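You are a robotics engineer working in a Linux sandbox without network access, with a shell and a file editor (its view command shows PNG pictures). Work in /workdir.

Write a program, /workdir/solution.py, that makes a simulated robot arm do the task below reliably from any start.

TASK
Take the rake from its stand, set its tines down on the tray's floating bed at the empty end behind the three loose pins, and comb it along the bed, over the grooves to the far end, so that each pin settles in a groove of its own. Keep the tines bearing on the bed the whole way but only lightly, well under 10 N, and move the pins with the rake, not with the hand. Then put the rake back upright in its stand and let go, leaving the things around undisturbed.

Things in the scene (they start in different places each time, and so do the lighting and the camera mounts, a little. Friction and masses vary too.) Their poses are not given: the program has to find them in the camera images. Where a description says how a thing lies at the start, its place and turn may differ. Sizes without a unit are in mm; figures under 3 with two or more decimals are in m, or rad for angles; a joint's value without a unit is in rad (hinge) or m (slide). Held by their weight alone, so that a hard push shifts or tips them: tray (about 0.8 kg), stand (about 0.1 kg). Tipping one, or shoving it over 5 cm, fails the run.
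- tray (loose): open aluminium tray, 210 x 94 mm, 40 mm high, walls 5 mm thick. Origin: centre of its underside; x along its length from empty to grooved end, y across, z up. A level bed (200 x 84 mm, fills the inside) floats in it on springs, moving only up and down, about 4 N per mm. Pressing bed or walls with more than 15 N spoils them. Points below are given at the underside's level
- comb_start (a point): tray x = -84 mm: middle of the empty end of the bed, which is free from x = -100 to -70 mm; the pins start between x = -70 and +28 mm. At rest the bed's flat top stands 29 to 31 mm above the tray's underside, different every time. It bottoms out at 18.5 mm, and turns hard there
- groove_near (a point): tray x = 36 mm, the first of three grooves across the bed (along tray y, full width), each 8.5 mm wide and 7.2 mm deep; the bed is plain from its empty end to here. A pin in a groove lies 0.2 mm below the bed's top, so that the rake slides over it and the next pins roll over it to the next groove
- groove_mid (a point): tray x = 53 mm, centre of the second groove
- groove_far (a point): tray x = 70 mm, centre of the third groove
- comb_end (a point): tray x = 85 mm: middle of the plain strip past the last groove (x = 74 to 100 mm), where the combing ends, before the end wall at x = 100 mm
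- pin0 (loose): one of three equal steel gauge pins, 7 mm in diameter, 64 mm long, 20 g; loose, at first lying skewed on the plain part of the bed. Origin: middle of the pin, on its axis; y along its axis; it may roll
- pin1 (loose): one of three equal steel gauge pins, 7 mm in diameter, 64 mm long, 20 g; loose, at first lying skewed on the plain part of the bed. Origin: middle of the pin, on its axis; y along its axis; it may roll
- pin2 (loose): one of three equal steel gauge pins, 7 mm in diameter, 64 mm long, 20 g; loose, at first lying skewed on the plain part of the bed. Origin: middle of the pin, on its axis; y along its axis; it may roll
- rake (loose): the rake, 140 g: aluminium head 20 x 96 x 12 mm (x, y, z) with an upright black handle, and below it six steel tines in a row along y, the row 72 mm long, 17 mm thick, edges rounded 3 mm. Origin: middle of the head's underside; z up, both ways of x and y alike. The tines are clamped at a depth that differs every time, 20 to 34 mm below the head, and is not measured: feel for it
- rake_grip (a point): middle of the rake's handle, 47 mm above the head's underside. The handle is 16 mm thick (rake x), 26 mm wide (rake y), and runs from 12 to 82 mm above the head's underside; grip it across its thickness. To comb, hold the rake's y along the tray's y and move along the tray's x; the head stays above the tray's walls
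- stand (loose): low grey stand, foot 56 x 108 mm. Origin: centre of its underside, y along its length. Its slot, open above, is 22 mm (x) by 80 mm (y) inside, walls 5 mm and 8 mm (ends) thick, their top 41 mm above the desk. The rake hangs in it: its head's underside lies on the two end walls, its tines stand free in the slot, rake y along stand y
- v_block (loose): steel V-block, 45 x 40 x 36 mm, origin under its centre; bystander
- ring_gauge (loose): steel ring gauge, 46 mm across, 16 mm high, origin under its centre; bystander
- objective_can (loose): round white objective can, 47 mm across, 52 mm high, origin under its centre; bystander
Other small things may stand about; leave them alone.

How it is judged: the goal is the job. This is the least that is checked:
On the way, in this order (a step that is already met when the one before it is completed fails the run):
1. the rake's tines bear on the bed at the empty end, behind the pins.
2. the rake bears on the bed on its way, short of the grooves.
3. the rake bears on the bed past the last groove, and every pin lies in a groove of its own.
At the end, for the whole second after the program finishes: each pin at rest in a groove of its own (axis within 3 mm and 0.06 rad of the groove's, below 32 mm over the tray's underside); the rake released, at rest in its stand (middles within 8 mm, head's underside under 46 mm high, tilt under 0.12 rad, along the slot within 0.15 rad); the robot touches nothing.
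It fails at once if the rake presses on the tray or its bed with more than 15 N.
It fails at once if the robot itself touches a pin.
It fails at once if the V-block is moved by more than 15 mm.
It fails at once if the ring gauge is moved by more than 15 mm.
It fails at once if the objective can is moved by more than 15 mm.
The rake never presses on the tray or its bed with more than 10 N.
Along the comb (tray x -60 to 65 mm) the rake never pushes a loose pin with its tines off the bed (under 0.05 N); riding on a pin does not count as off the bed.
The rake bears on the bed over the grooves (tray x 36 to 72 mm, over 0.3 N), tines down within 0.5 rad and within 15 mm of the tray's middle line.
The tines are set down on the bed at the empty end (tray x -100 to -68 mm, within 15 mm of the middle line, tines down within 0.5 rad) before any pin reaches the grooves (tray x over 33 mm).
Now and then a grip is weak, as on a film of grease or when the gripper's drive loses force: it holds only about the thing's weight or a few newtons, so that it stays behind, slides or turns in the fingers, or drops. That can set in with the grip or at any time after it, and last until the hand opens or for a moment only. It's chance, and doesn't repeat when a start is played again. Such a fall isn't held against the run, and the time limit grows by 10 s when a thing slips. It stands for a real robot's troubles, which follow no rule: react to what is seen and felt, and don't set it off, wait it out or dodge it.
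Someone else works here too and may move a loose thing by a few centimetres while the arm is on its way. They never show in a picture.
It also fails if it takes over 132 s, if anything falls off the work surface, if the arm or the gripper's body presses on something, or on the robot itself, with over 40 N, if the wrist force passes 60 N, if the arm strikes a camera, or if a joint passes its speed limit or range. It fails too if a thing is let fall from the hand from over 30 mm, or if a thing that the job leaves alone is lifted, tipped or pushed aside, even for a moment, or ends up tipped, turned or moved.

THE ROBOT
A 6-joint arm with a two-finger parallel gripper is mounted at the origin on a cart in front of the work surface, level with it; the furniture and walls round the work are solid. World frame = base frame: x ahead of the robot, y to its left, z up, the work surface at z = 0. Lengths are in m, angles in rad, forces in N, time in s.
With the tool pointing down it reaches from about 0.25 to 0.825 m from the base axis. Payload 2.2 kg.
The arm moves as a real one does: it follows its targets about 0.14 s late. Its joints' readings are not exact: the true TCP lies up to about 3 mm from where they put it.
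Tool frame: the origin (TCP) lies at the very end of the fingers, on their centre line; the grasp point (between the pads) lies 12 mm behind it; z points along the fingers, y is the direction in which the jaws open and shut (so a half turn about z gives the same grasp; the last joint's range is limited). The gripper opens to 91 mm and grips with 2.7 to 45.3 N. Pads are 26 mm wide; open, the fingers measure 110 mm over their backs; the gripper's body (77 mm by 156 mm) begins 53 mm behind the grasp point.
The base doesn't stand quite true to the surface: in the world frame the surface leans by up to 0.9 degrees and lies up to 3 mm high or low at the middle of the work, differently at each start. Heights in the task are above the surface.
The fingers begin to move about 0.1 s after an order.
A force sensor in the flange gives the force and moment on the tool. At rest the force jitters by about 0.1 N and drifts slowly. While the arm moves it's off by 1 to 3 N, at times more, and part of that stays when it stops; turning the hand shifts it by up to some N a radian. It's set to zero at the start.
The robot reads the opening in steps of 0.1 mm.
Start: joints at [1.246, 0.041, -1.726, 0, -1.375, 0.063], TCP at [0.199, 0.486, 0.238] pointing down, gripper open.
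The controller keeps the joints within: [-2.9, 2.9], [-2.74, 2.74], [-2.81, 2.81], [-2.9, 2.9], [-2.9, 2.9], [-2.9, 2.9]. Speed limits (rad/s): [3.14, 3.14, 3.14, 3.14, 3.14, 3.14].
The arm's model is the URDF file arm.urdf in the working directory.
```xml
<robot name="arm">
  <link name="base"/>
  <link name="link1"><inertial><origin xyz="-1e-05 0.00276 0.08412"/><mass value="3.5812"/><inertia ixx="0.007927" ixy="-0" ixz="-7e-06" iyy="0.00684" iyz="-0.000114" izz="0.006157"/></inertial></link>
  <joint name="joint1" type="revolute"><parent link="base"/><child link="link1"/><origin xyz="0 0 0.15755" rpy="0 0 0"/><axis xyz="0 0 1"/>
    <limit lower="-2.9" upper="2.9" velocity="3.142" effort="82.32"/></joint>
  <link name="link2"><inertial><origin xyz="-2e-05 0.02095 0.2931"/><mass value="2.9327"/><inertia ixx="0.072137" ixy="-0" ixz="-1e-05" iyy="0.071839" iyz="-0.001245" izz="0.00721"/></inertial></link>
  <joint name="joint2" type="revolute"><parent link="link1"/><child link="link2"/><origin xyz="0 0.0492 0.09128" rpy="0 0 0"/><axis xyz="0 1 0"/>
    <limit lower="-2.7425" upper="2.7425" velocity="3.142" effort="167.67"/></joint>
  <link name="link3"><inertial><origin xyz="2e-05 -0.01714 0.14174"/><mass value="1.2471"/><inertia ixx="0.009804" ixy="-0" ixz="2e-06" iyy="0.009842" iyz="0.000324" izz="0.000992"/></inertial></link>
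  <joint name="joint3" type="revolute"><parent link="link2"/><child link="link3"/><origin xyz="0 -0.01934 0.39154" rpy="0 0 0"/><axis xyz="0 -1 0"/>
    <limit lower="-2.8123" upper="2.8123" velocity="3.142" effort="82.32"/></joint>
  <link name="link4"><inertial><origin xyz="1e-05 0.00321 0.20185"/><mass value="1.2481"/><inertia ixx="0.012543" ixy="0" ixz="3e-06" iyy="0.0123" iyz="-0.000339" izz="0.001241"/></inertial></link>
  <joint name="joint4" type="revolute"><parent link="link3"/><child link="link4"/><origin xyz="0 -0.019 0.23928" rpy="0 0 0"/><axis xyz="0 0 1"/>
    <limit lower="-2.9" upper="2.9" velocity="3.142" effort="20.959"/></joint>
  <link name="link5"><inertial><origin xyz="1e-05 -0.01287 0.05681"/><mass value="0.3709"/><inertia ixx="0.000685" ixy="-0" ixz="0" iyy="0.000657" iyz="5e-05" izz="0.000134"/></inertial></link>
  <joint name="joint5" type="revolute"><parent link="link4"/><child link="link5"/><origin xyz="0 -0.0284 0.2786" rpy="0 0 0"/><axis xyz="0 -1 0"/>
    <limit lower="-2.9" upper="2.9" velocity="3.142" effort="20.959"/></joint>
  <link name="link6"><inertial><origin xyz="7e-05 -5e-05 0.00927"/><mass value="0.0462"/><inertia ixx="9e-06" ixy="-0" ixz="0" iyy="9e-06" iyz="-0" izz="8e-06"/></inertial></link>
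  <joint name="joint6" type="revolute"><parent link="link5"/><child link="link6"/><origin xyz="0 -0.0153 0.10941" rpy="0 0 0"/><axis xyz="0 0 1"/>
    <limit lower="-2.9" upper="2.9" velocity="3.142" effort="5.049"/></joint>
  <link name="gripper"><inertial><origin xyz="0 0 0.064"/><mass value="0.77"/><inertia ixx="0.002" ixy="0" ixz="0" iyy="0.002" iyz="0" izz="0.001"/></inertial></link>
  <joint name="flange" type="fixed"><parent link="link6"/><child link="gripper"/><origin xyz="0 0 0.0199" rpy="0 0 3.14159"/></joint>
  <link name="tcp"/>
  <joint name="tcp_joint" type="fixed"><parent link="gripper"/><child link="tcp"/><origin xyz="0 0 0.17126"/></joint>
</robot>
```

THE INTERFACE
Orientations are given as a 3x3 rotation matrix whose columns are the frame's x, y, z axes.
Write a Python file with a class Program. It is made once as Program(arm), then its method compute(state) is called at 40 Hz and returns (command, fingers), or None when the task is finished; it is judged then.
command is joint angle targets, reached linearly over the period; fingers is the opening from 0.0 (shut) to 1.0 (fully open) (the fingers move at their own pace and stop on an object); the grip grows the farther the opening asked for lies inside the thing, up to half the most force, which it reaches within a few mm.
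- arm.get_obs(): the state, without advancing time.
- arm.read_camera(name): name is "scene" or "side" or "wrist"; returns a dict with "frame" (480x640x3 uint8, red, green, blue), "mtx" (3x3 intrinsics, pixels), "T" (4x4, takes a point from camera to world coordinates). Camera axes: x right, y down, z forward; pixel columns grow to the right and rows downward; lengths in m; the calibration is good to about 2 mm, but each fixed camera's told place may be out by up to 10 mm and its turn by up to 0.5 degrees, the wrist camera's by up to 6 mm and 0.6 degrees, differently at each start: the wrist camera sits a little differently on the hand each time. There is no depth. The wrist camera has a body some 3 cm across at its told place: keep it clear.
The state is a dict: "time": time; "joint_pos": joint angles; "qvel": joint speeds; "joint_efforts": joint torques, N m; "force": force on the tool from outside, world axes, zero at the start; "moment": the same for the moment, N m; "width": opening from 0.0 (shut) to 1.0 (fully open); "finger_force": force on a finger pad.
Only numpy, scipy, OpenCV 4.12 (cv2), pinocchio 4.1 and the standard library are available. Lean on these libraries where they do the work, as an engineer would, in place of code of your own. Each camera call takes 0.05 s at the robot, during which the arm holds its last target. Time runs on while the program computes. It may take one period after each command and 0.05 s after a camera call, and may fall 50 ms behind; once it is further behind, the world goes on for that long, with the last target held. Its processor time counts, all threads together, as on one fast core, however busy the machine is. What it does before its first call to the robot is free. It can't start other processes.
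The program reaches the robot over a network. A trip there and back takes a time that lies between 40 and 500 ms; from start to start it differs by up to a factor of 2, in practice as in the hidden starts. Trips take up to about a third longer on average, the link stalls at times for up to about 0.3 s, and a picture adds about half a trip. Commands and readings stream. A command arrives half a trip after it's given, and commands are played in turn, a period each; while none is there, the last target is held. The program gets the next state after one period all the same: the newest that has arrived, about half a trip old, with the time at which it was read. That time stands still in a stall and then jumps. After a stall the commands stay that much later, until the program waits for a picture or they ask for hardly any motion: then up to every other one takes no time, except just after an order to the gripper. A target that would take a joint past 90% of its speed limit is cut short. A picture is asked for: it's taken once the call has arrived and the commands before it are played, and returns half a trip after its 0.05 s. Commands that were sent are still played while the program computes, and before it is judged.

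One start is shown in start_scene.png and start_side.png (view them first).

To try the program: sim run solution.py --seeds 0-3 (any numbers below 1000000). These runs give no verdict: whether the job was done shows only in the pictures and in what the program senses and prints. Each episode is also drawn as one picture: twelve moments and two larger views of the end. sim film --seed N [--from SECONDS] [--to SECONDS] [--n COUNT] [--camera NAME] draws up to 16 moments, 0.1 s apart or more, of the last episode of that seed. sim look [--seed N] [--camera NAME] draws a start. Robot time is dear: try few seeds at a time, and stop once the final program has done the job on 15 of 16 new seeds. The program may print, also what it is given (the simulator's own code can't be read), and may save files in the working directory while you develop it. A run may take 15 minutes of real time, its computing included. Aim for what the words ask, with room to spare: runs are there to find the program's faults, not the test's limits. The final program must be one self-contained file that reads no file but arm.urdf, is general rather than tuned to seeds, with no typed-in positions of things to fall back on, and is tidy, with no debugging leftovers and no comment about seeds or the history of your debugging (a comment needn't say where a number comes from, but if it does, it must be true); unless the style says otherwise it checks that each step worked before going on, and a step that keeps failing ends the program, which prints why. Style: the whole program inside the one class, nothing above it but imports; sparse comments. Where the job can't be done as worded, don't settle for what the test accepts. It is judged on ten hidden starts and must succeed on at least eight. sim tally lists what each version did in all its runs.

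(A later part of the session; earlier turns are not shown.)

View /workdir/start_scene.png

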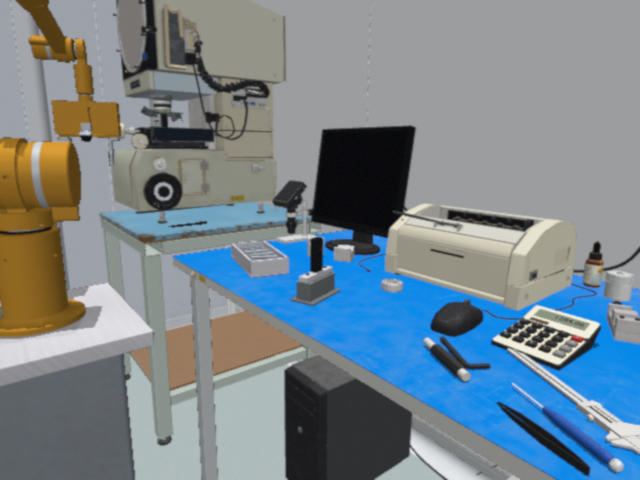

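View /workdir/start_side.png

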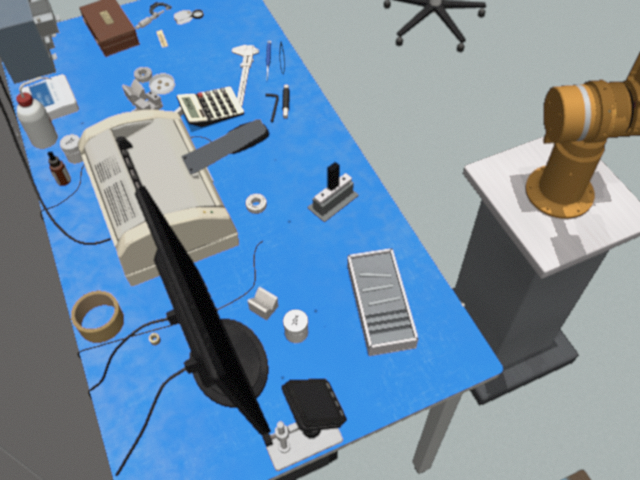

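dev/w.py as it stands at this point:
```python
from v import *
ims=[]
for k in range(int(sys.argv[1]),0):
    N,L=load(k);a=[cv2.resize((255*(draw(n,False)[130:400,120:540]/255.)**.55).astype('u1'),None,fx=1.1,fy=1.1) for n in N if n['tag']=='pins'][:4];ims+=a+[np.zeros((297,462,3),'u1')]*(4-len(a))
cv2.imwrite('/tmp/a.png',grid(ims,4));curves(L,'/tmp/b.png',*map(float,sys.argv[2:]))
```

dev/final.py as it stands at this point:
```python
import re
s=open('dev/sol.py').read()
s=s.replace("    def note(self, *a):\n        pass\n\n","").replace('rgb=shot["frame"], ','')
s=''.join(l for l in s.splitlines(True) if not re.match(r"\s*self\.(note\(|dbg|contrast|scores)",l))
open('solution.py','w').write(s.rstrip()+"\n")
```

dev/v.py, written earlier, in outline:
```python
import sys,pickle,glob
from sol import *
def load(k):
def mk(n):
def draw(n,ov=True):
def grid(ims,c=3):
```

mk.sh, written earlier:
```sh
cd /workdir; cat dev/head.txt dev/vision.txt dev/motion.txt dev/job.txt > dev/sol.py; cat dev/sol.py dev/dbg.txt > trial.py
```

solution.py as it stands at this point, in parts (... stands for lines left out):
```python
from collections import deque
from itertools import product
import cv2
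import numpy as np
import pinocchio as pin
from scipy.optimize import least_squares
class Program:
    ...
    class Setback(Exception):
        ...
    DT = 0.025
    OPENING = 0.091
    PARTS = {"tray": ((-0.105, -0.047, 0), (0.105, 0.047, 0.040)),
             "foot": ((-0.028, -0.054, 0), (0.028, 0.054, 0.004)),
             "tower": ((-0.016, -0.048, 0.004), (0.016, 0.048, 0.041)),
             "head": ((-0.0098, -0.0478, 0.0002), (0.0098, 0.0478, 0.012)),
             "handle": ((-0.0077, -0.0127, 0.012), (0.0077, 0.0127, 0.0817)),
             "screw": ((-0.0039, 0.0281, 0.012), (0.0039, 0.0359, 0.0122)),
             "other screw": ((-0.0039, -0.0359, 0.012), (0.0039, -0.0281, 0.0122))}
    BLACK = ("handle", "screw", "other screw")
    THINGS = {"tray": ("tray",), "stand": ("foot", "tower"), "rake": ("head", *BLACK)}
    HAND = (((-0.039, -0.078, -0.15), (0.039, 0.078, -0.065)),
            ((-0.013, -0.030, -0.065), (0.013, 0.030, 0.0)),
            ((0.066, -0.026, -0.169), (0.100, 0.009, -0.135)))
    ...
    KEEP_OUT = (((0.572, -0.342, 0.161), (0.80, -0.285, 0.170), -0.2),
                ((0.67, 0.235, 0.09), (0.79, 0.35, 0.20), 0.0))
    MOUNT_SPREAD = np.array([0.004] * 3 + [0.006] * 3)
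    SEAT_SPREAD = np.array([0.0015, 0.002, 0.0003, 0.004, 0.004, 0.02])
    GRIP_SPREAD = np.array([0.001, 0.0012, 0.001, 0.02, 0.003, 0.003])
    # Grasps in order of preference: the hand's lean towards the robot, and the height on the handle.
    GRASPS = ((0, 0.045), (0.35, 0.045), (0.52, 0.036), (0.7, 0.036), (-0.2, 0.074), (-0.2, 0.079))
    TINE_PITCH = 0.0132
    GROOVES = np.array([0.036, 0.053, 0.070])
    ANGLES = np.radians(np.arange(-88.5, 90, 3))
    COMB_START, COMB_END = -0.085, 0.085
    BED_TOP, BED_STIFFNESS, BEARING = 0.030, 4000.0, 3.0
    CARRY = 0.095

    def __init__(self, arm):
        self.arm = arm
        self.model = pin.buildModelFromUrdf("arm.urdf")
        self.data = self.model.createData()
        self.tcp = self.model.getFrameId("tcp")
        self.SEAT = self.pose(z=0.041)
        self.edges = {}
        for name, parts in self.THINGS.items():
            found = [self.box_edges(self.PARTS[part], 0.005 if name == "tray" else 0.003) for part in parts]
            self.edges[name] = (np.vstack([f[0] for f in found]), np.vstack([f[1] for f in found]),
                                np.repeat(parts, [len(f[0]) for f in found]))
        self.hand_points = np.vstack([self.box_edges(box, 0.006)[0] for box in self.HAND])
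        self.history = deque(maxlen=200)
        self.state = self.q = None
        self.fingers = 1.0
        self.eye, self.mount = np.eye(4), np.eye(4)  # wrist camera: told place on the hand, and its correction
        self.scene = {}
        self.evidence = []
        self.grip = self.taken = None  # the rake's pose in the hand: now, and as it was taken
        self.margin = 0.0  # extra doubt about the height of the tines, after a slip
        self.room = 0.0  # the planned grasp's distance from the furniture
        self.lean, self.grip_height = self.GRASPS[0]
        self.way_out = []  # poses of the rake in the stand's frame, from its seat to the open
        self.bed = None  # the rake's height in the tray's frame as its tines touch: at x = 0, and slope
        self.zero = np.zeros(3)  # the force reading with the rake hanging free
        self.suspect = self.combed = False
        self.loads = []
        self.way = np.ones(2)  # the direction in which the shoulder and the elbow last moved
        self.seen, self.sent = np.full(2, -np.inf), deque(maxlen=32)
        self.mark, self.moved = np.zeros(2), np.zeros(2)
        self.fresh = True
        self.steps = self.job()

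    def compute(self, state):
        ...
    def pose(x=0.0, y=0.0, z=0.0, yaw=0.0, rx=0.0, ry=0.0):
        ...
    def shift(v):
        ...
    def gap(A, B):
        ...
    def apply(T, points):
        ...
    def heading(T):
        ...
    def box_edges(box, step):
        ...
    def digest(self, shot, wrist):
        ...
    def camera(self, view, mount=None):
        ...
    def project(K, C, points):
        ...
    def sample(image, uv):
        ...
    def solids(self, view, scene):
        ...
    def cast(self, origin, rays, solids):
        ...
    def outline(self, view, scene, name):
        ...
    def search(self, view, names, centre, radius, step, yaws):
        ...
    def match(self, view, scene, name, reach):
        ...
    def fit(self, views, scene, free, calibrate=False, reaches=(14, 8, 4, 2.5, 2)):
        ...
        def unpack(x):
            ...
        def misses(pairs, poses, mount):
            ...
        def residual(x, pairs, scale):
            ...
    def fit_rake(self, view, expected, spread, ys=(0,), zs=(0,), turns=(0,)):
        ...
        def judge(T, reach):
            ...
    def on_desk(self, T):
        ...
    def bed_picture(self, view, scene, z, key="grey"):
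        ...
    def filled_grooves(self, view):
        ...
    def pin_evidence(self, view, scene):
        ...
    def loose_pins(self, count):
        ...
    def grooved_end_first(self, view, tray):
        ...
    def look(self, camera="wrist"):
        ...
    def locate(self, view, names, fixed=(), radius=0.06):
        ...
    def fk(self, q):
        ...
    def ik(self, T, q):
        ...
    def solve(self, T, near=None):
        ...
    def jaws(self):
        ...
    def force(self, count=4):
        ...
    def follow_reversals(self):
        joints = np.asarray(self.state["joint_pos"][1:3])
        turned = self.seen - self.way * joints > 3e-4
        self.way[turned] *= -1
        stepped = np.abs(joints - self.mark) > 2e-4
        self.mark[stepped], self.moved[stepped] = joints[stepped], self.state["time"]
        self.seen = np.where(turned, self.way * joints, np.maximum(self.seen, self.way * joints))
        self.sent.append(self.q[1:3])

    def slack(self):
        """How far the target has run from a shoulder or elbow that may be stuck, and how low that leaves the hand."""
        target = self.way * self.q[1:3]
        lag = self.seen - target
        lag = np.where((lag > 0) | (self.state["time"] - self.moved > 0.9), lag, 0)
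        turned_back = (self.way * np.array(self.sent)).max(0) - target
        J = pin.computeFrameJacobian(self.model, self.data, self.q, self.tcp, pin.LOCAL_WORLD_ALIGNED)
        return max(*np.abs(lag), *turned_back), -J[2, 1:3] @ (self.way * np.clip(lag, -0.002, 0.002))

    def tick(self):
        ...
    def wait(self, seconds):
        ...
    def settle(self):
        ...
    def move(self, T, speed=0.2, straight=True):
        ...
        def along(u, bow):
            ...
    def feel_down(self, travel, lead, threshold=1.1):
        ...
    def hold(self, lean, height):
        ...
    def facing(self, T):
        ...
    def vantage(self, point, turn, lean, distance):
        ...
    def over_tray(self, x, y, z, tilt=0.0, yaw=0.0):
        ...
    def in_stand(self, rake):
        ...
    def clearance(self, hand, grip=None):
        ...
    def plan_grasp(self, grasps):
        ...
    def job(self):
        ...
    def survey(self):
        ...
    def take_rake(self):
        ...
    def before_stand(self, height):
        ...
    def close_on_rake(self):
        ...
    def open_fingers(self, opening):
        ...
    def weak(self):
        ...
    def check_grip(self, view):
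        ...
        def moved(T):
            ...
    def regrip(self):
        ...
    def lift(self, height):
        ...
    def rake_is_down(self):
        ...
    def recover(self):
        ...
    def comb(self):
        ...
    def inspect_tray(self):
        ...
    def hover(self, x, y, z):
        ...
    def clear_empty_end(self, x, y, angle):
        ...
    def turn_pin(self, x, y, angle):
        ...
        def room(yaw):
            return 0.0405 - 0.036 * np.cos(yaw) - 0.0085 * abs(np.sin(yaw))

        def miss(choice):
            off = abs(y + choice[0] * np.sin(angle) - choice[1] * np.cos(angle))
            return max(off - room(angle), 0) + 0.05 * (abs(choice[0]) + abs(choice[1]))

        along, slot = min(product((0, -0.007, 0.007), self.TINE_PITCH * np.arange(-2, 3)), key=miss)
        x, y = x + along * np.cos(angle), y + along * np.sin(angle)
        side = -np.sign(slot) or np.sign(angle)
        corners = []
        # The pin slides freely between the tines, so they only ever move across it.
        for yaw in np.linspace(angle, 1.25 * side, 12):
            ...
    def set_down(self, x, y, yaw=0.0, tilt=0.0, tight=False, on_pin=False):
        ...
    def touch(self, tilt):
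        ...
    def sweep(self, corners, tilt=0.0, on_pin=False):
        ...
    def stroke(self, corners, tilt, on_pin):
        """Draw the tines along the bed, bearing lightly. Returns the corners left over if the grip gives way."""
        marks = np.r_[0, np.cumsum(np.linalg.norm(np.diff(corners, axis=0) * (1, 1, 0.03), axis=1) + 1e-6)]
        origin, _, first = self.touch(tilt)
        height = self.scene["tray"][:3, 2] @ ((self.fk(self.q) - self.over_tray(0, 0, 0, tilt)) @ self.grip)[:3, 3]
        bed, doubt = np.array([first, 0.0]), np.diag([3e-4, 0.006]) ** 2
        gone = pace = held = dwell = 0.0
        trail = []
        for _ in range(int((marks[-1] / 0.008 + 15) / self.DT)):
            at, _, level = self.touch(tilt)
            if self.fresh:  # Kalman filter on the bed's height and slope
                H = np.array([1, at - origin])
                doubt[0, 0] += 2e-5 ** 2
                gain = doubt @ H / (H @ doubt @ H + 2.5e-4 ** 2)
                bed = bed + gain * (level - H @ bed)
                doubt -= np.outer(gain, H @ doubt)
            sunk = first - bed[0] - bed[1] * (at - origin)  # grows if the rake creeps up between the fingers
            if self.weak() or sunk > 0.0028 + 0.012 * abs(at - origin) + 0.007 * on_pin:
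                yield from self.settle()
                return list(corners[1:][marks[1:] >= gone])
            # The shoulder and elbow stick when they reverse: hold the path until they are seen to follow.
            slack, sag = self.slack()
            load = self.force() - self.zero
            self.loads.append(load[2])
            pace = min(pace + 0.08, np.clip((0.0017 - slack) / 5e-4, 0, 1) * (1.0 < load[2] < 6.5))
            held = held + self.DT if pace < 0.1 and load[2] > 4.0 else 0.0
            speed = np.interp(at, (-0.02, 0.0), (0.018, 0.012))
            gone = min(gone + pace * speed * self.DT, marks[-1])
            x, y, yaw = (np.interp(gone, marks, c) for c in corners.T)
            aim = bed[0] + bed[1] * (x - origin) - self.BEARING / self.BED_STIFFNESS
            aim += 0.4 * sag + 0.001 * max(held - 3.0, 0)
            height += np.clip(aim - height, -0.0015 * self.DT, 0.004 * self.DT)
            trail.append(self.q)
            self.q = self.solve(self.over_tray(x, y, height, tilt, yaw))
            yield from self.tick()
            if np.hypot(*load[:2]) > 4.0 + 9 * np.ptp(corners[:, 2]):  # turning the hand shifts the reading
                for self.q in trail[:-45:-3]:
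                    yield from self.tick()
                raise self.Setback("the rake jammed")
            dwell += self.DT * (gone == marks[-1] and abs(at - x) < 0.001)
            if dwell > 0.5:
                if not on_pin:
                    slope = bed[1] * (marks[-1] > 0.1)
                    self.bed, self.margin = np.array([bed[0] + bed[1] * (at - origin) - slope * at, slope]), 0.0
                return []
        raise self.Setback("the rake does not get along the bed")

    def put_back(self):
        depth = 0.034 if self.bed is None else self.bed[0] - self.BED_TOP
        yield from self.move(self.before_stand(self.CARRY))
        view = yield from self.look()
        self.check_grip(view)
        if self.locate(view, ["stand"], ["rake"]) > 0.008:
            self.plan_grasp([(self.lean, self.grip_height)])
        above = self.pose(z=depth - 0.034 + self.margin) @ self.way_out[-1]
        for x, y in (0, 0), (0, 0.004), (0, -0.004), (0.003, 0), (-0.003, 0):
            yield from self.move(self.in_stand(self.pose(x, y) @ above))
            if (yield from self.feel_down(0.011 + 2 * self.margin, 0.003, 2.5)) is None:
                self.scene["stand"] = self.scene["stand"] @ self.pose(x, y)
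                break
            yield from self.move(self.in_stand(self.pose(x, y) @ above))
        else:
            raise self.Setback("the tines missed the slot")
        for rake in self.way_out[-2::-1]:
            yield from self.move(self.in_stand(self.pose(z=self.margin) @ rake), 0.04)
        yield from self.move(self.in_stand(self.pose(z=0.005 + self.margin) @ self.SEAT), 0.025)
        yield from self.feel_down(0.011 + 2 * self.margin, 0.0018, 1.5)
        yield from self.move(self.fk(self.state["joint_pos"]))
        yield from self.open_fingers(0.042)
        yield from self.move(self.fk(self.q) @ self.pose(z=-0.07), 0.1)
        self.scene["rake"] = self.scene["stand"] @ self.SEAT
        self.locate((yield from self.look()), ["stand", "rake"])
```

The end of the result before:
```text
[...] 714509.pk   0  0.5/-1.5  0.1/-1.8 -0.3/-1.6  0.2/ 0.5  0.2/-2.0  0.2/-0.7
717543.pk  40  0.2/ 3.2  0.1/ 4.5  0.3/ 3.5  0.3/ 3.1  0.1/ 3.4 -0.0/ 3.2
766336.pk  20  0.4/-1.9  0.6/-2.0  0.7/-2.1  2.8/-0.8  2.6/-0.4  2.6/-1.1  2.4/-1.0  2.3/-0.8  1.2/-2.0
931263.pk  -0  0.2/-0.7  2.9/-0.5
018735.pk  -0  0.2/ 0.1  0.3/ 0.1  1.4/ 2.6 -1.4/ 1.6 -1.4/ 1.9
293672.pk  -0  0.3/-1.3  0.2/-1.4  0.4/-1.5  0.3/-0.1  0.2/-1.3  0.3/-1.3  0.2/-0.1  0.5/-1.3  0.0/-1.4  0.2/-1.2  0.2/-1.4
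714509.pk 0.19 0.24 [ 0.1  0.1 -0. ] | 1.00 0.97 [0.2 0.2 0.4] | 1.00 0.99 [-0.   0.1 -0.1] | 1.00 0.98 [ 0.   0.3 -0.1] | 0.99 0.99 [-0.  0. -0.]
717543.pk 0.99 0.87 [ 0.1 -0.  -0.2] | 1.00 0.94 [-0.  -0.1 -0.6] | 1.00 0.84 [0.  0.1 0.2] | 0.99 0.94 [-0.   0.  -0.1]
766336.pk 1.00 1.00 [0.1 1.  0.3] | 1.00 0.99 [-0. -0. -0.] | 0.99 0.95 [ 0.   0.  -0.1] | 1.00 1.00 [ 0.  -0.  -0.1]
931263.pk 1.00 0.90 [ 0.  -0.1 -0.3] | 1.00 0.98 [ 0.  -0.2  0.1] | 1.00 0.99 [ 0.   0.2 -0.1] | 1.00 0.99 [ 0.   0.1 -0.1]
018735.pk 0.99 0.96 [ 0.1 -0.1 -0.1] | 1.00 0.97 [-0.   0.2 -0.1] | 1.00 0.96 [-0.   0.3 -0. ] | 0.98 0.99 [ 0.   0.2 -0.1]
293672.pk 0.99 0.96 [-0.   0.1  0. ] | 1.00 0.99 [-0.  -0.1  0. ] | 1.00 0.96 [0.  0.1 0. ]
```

```bash
cd /workdir && sim run trial.py --seeds 201 | grep -v drawn; python dev/w.py -1 33 75
```

View /tmp/b.png

```text
seed 201: ran (97.17 s, 3.82 s of it while the program computed)
  peaks (forces smoothed over 0.04 s; joint_speed as a share of its limit): {'wrist_N': 8.57, 'joint_speed': 0.6}
  printed:
    10.6 stand moved 10 mm
    20.5 pins (([0, 0, 0]), ([-0.596, -0.543, -0.632]), ([1.363, 1.329, 1.118]), [[-53.0, 0.0, -89.0], [45.0, 7.0, -2.0], [-21.0, 3.0, -89.0]]) 
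    58.3 pins (([0, 0, 0]), ([-0.592, -0.558, -0.634]), ([1.284, 1.149, 0.734]), [[-52.0, 1.0, -89.0], [22.0, 2.0, -83.0], [-31.0, 1.0, -89.0]]) 
    83.0 pins (([1, 1, 1]), ([0.304, 0.355, 0.282]), ([], dtype=float64), []) 
    done: grooves filled, bearing 1.1 to 5.1 N, rake in its stand
    dev/d/r1799223677483.pk combed True minshare {'grip': 0.93, 'locate': 0.95, 'calib': 1.0} lean 0 0.045 1 room 8.0 bed [ 0.05112796 -0.00263667] Fz 1.1..4.9 Fxy 3.3
1 run
```

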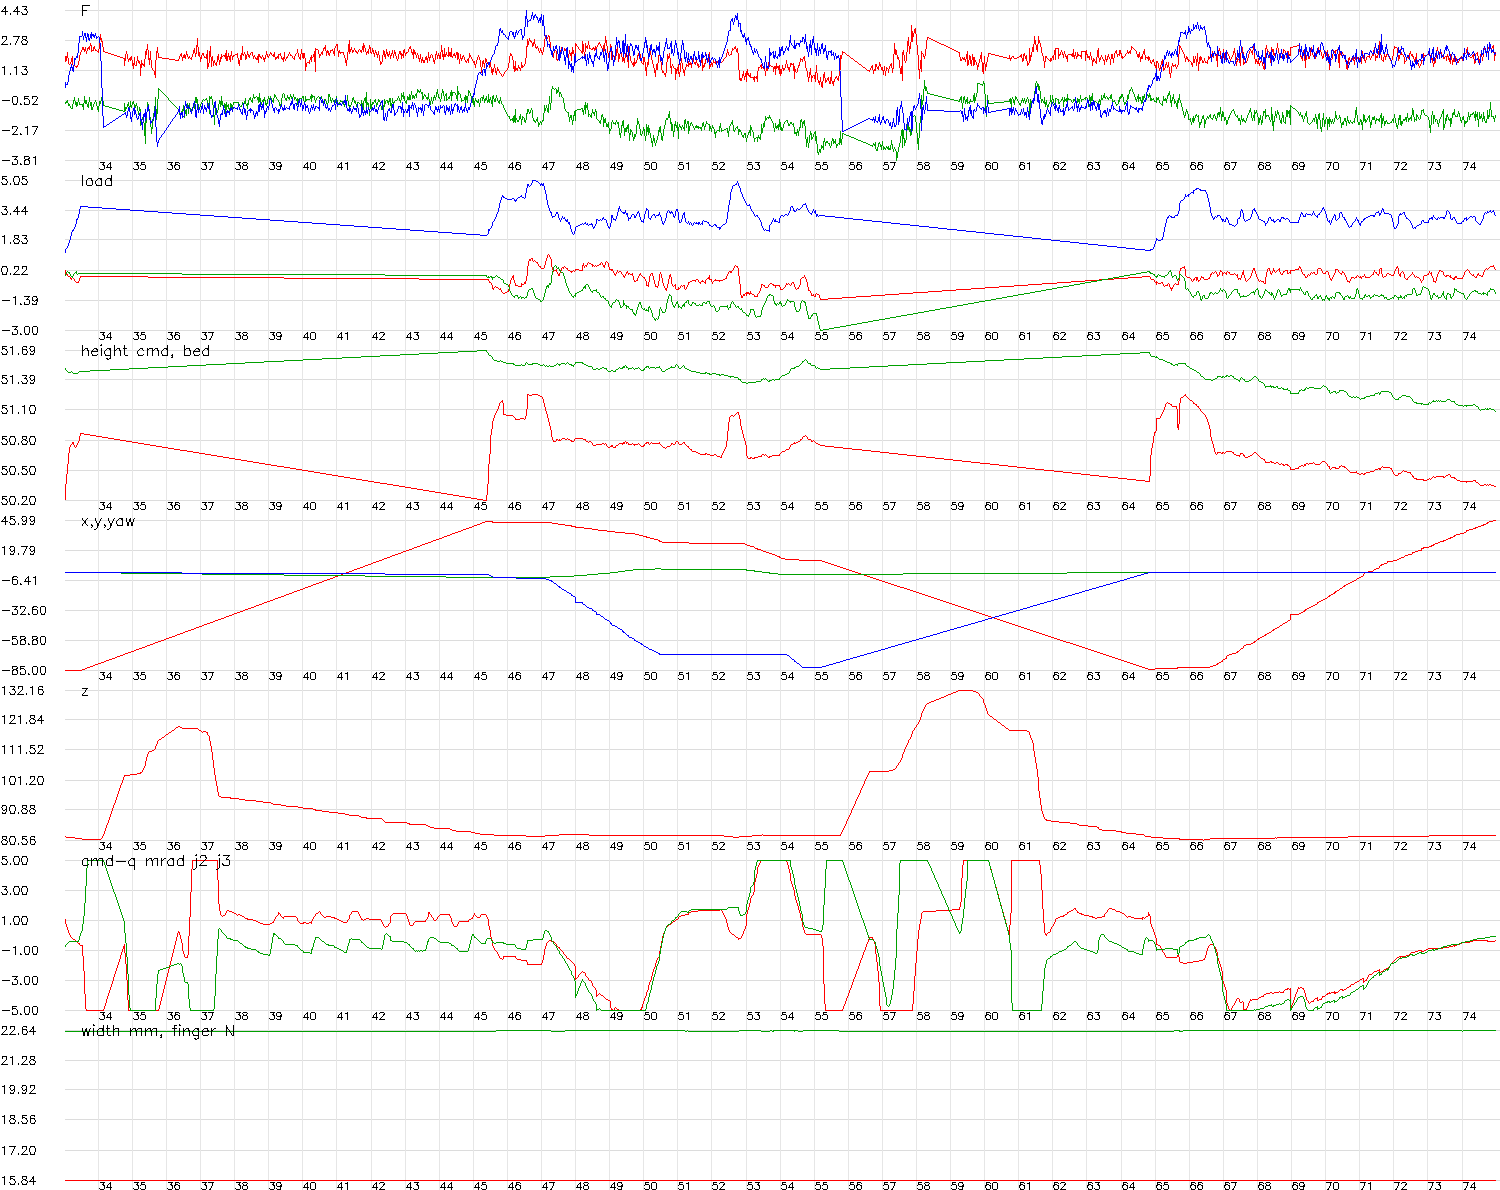

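```bash
cd /workdir && python - <<'E'
j=open('dev/job.txt').read()
j=j.replace('''        gone = pace = held = dwell = 0.0''','''        gone = pace = held = stalled = dwell = 0.0''')
j=j.replace('''            held = held + self.DT if pace < 0.1 and load[2] > 4.0 else 0.0
''','''            stalled = stalled + self.DT if pace < 0.1 else 0.0
            held = held + self.DT if stalled and load[2] > 4.0 else 0.0
            if stalled > 8.0:
                break
''')
j=j.replace('''            dwell += self.DT * (gone == marks[-1] and abs(at - x) < 0.001)''','''            dwell += self.DT * (gone == marks[-1]) * (1.0 if abs(at - x) < 0.001 else 0.2)''')
open('dev/job.txt','w').write(j)
E
sh dev/mk.sh; python dev/final.py; sim run solution.py --seeds 210-215 | grep -v drawn
```

```text
seed 210: ran (71.2 s, 3.48 s of it while the program computed)
  peaks (forces smoothed over 0.04 s; joint_speed as a share of its limit): {'wrist_N': 11.04, 'joint_speed': 0.6}
  printed:
    done: grooves filled, bearing 1.2 to 5.1 N, rake in its stand
seed 211: ran (57.83 s, 3.0 s of it while the program computed)
  peaks (forces smoothed over 0.04 s; joint_speed as a share of its limit): {'wrist_N': 10.01, 'joint_speed': 0.59}
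  printed:
    done: grooves filled, bearing 1.2 to 5.2 N, rake in its stand
seed 212: stopped at 132.01 s: out of time (132.01 s, 3.89 s of it while the program computed)
  peaks (forces smoothed over 0.04 s; joint_speed as a share of its limit): {'wrist_N': 7.64, 'joint_speed': 0.61}
  printed:
    74.2 s: the rake does not get along the bed
seed 213: ran (61.33 s, 3.13 s of it while the program computed)
  peaks (forces smoothed over 0.04 s; joint_speed as a share of its limit): {'wrist_N': 7.95, 'joint_speed': 0.6}
  printed:
    done: grooves filled, bearing 1.2 to 4.6 N, rake in its stand
seed 214: ran (73.76 s, 3.35 s of it while the program computed)
  peaks (forces smoothed over 0.04 s; joint_speed as a share of its limit): {'wrist_N': 8.35, 'joint_speed': 0.59}
  printed:
    done: grooves filled, bearing 1.1 to 4.8 N, rake in its stand
seed 215: ran (62.09 s, 2.9 s of it while the program computed)
  peaks (forces smoothed over 0.04 s; joint_speed as a share of its limit): {'wrist_N': 7.88, 'joint_speed': 0.59}
  printed:
    done: grooves filled, bearing 1.2 to 5.2 N, rake in its stand
6 run
```

```bash
cd /workdir && sim run trial.py --seeds 212 | grep -v drawn; python dev/w.py -1 20 130
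```

View /tmp/b.png

View /tmp/a.png

```text
seed 212: ran (110.26 s, 3.53 s of it while the program computed)
  peaks (forces smoothed over 0.04 s; joint_speed as a share of its limit): {'wrist_N': 7.48, 'joint_speed': 0.6}
  printed:
    22.0 pins (([0, 0, 0]), ([-0.759, -0.744, -0.754]), ([1.278, 1.182, 1.152]), [[44.0, 13.0, 17.0], [-54.0, -5.0, -86.0], [-23.0, 2.0, -71.0]]) 
    67.9 pins (([0, 0, 0]), ([-0.709, -0.743, -0.764]), ([1.026, 0.698]), [[-54.0, -4.0, -86.0], [23.0, 1.0, -86.0]]) 
    93.8 pins (([1, 1, 1]), ([0.163, 0.186, 0.226]), ([], dtype=float64), []) 
    done: grooves filled, bearing -0.3 to 6.3 N, rake in its stand
    dev/d/r1799224068380.pk combed True minshare {'grip': 0.89, 'locate': 0.77, 'calib': 1.0} lean 40 0.036 2 room 8.0 bed [ 0.05042483 -0.00924847] Fz 1.1..6.0 Fxy 7.4
1 run
```

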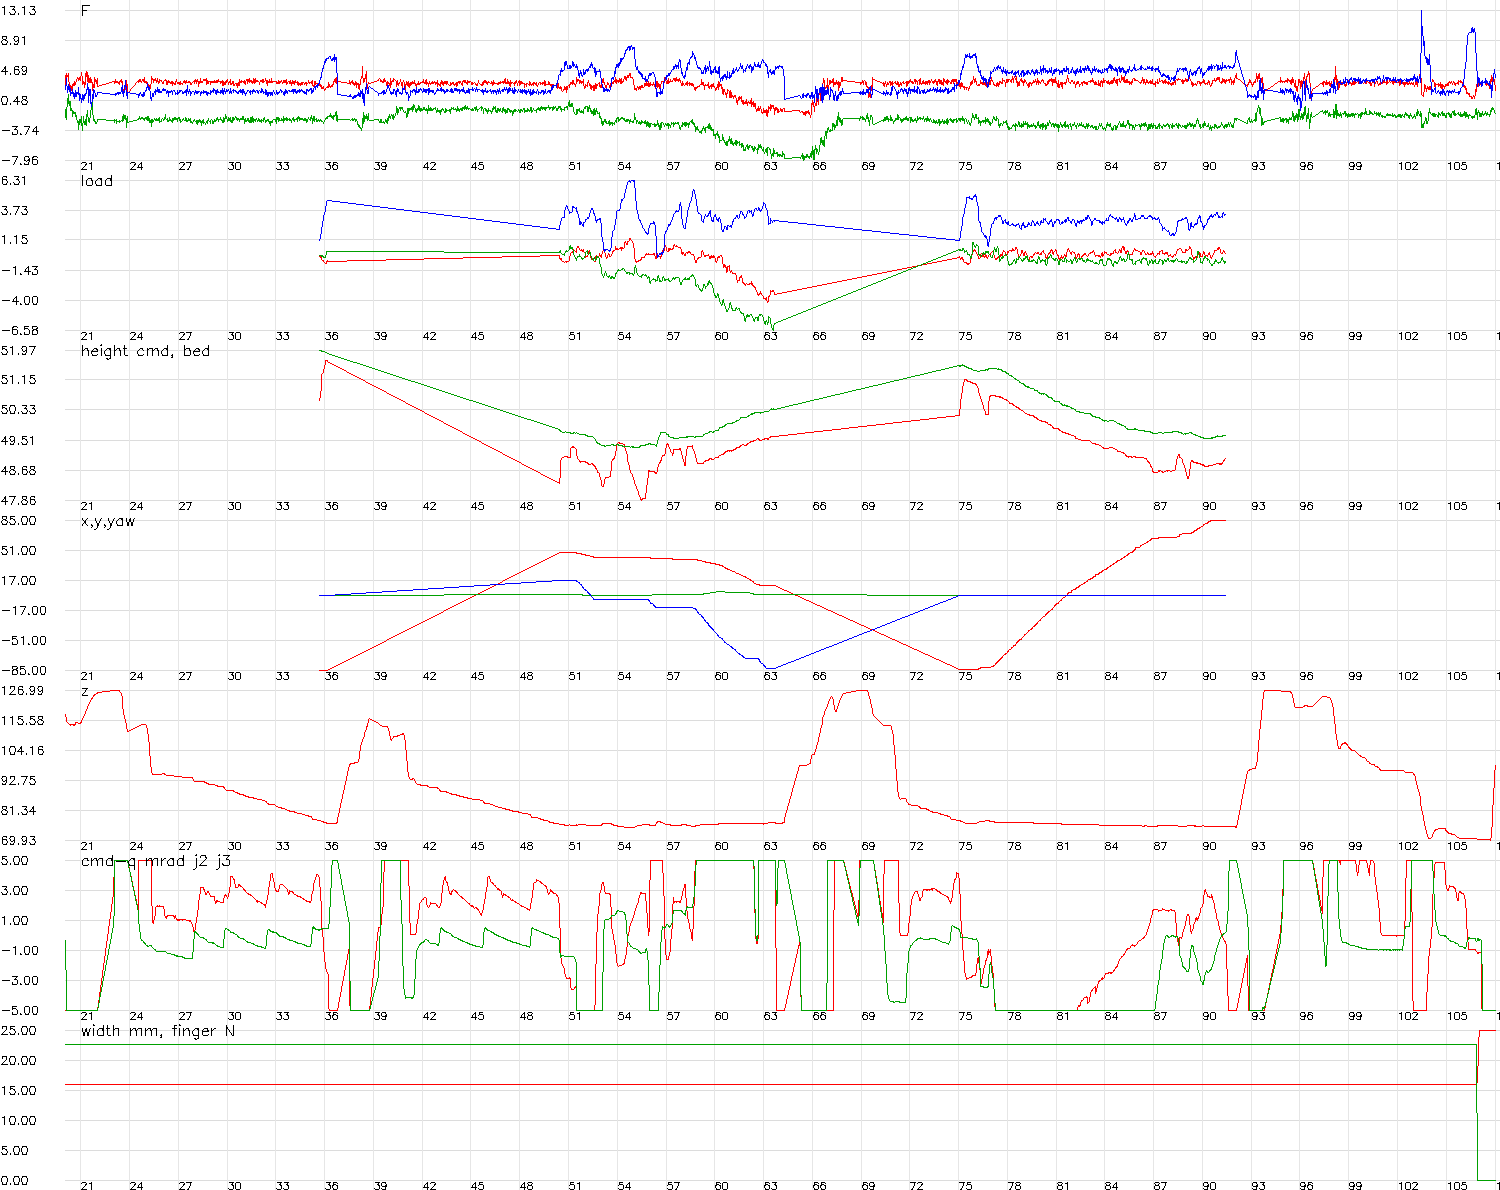

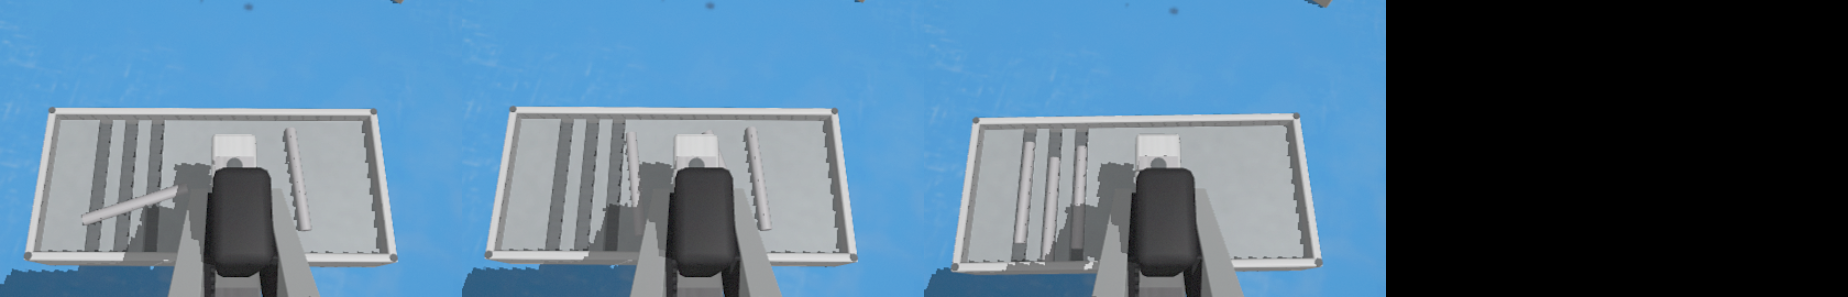

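```bash
cd /workdir && cat > dev/h1.py <<'E'
from v import *
N,L=load(sys.argv[1]);t0,t1=map(float,sys.argv[2:4]);p=Program(None);L=[l for l in L if t0<l['time']<t1 and l['dbg'] is not None]
t=np.array([l['time'] for l in L]);Q=np.array([l['joint_pos'] for l in L]);C=np.array([l['cmd'] for l in L]);D=np.array([l['dbg'] for l in L])
print(C[0],C[-1],pin.computeFrameJacobian(p.model,p.data,C[0],p.tcp,pin.LOCAL_WORLD_ALIGNED)[:3])
plot('/tmp/b.png',t,[('load',D[:,6:]),('h,bed',D[:,3:5]*1e3),('pace',D[:,5])]+[('j%d'%(j+1),np.c_[C[:,j],Q[:,j]]*1e3) for j in range(5)],H=170)
E
python dev/h1.py 068380 50 59.3
```

View /tmp/b.png

```text
[ 0.082  -0.3363 -2.498   0.6798 -0.4192 -0.9664] [ 0.4615 -0.3018 -2.5962 -1.0129 -0.5041  1.527 ] [[-0.0913 -0.1731  0.5415  0.0138  0.2339  0.    ]
 [ 0.4546 -0.0142  0.0445  0.1242 -0.1539 -0.    ]
 [ 0.     -0.4605  0.5897  0.0356  0.1091 -0.    ]]
```

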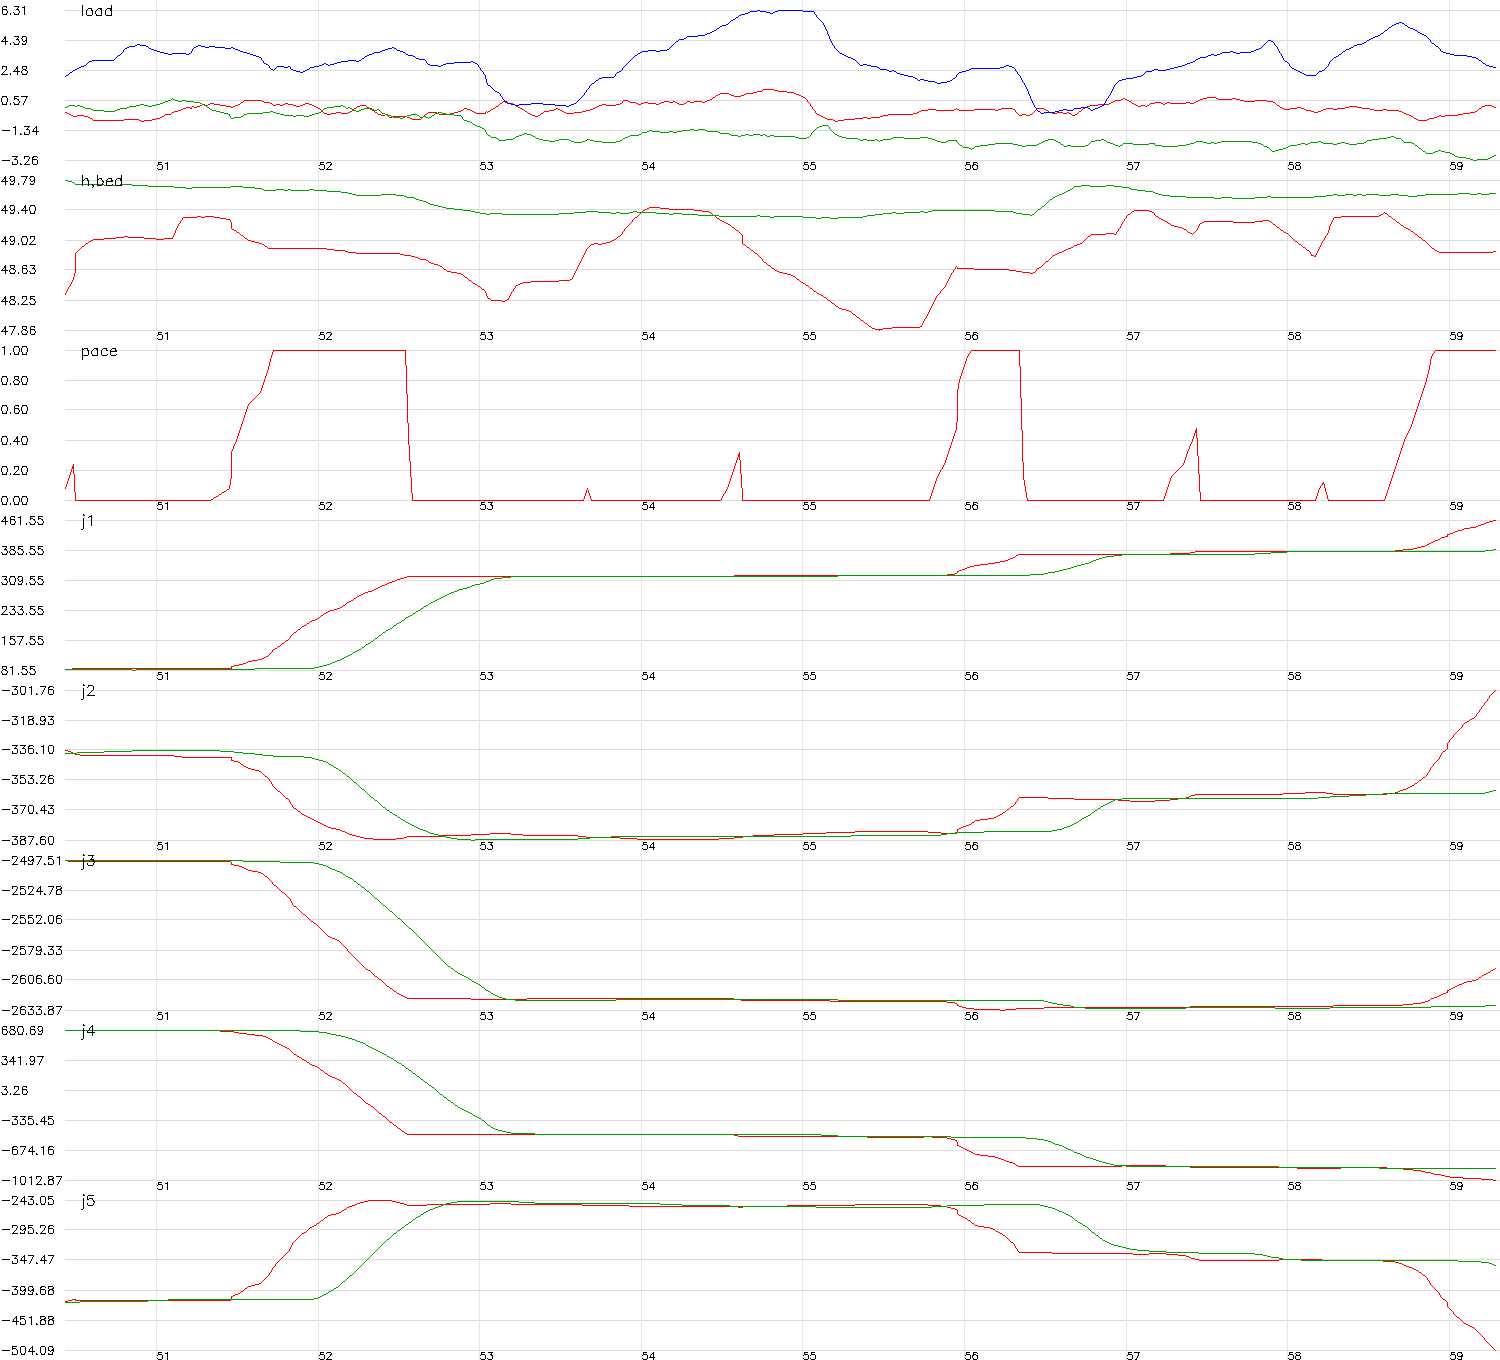

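```bash
cd /workdir && python - <<'E'
j=open('dev/job.txt').read()
a=j.index('            pace = min(pace + 0.08');b=j.index('            speed = np.interp')
j=j[:a]+'''            free = np.clip((0.0017 - slack) / 5e-4, 0, 1) * (1.0 < load[2] < 6.5)
            stalled = stalled + self.DT if free < 0.1 else 0.0
            held = held + self.DT if stalled and load[2] > 4.0 else 0.0
            creep = 0.2 * (stalled > 2.5 and 1.8 < load[2] < 4.5)
            swing = np.abs(self.q - trail[-1]).max() / self.DT + 1e-6
            pace = min(pace + 0.08, max(free, creep), max(pace * 0.5 / swing, 0.2))
'''+j[b:]
j=j.replace("        trail = []\n        for _ in range(int((marks[-1] / 0.008 + 15)","        trail = [self.q]\n        for _ in range(int((marks[-1] / 0.008 + 20)")
j=j.replace("# The shoulder and elbow stick when they reverse:","# Joints stick when they reverse:")
j=j.replace("self.in_stand(self.pose(z=self.margin) @ rake), 0.04)","self.in_stand(self.pose(z=0.002 + self.margin) @ rake), 0.04)")
open('dev/job.txt','w').write(j)
m=open('dev/motion.txt').read()
m=m.replace('np.asarray(self.state["joint_pos"][1:3])','np.asarray(self.state["joint_pos"])[self.STICKY]').replace('self.sent.append(self.q[1:3])','self.sent.append(self.q[self.STICKY])').replace('self.way * self.q[1:3]','self.way * self.q[self.STICKY]')
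m=m.replace("from a shoulder or elbow that may be stuck","from a joint that may be stuck")
old='''        return max(*np.abs(lag), *turned_back), -J[2, 1:3] @ (self.way * np.clip(lag, -0.002, 0.002))'''
assert old in m
m=m.replace(old,'''        lever, play = J[2, self.STICKY], np.array([0.002, 0.002, 0.007])
        slack = np.maximum(np.abs(lag), turned_back) * (1, 1, 3 * abs(lever[2]))
        return slack.max(), -lever @ (self.way * np.clip(lag, -play, play))''')
open('dev/motion.txt','w').write(m)
h=open('dev/head.txt').read()
h=h.replace("np.ones(2)  # the direction in which the shoulder and the elbow last moved","np.ones(3)  # the direction in which each sticky joint last moved").replace("np.full(2, -np.inf)","np.full(3, -np.inf)").replace("np.zeros(2), np.zeros(2)","np.zeros(3), np.zeros(3)")
h=h.replace("    TINE_PITCH","    STICKY = [1, 2, 4]  # shoulder, elbow and wrist pitch\n    TINE_PITCH")
open('dev/head.txt','w').write(h)
E
sh dev/mk.sh; sim run trial.py --seeds 212 | grep -v drawn; python dev/w.py -1 45 130
```

View /tmp/b.png

```text
seed 212: ran (123.55 s, 3.92 s of it while the program computed)
  peaks (forces smoothed over 0.04 s; joint_speed as a share of its limit): {'wrist_N': 7.24, 'joint_speed': 0.6}
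  printed:
    22.0 pins (([0, 0, 0]), ([-0.759, -0.747, -0.756]), ([1.274, 1.172, 1.131]), [[44.0, 13.0, 17.0], [-54.0, -5.0, -86.0], [-23.0, 2.0, -71.0]]) 
    80.3 pins (([0, 0, 0]), ([-0.709, -0.748, -0.766]), ([1.043, 0.677]), [[-54.0, -4.0, -86.0], [23.0, -1.0, -83.0]]) 
    107.1 pins (([1, 1, 1]), ([0.166, 0.186, 0.224]), ([], dtype=float64), []) 
    done: grooves filled, bearing -0.4 to 7.1 N, rake in its stand
    dev/d/r1799224346438.pk combed True minshare {'grip': 0.89, 'locate': 0.74, 'calib': 1.0} lean 40 0.036 2 room 8.0 bed [ 0.05022996 -0.00927761] Fz 1.1..6.0 Fxy 7.8
1 run
```

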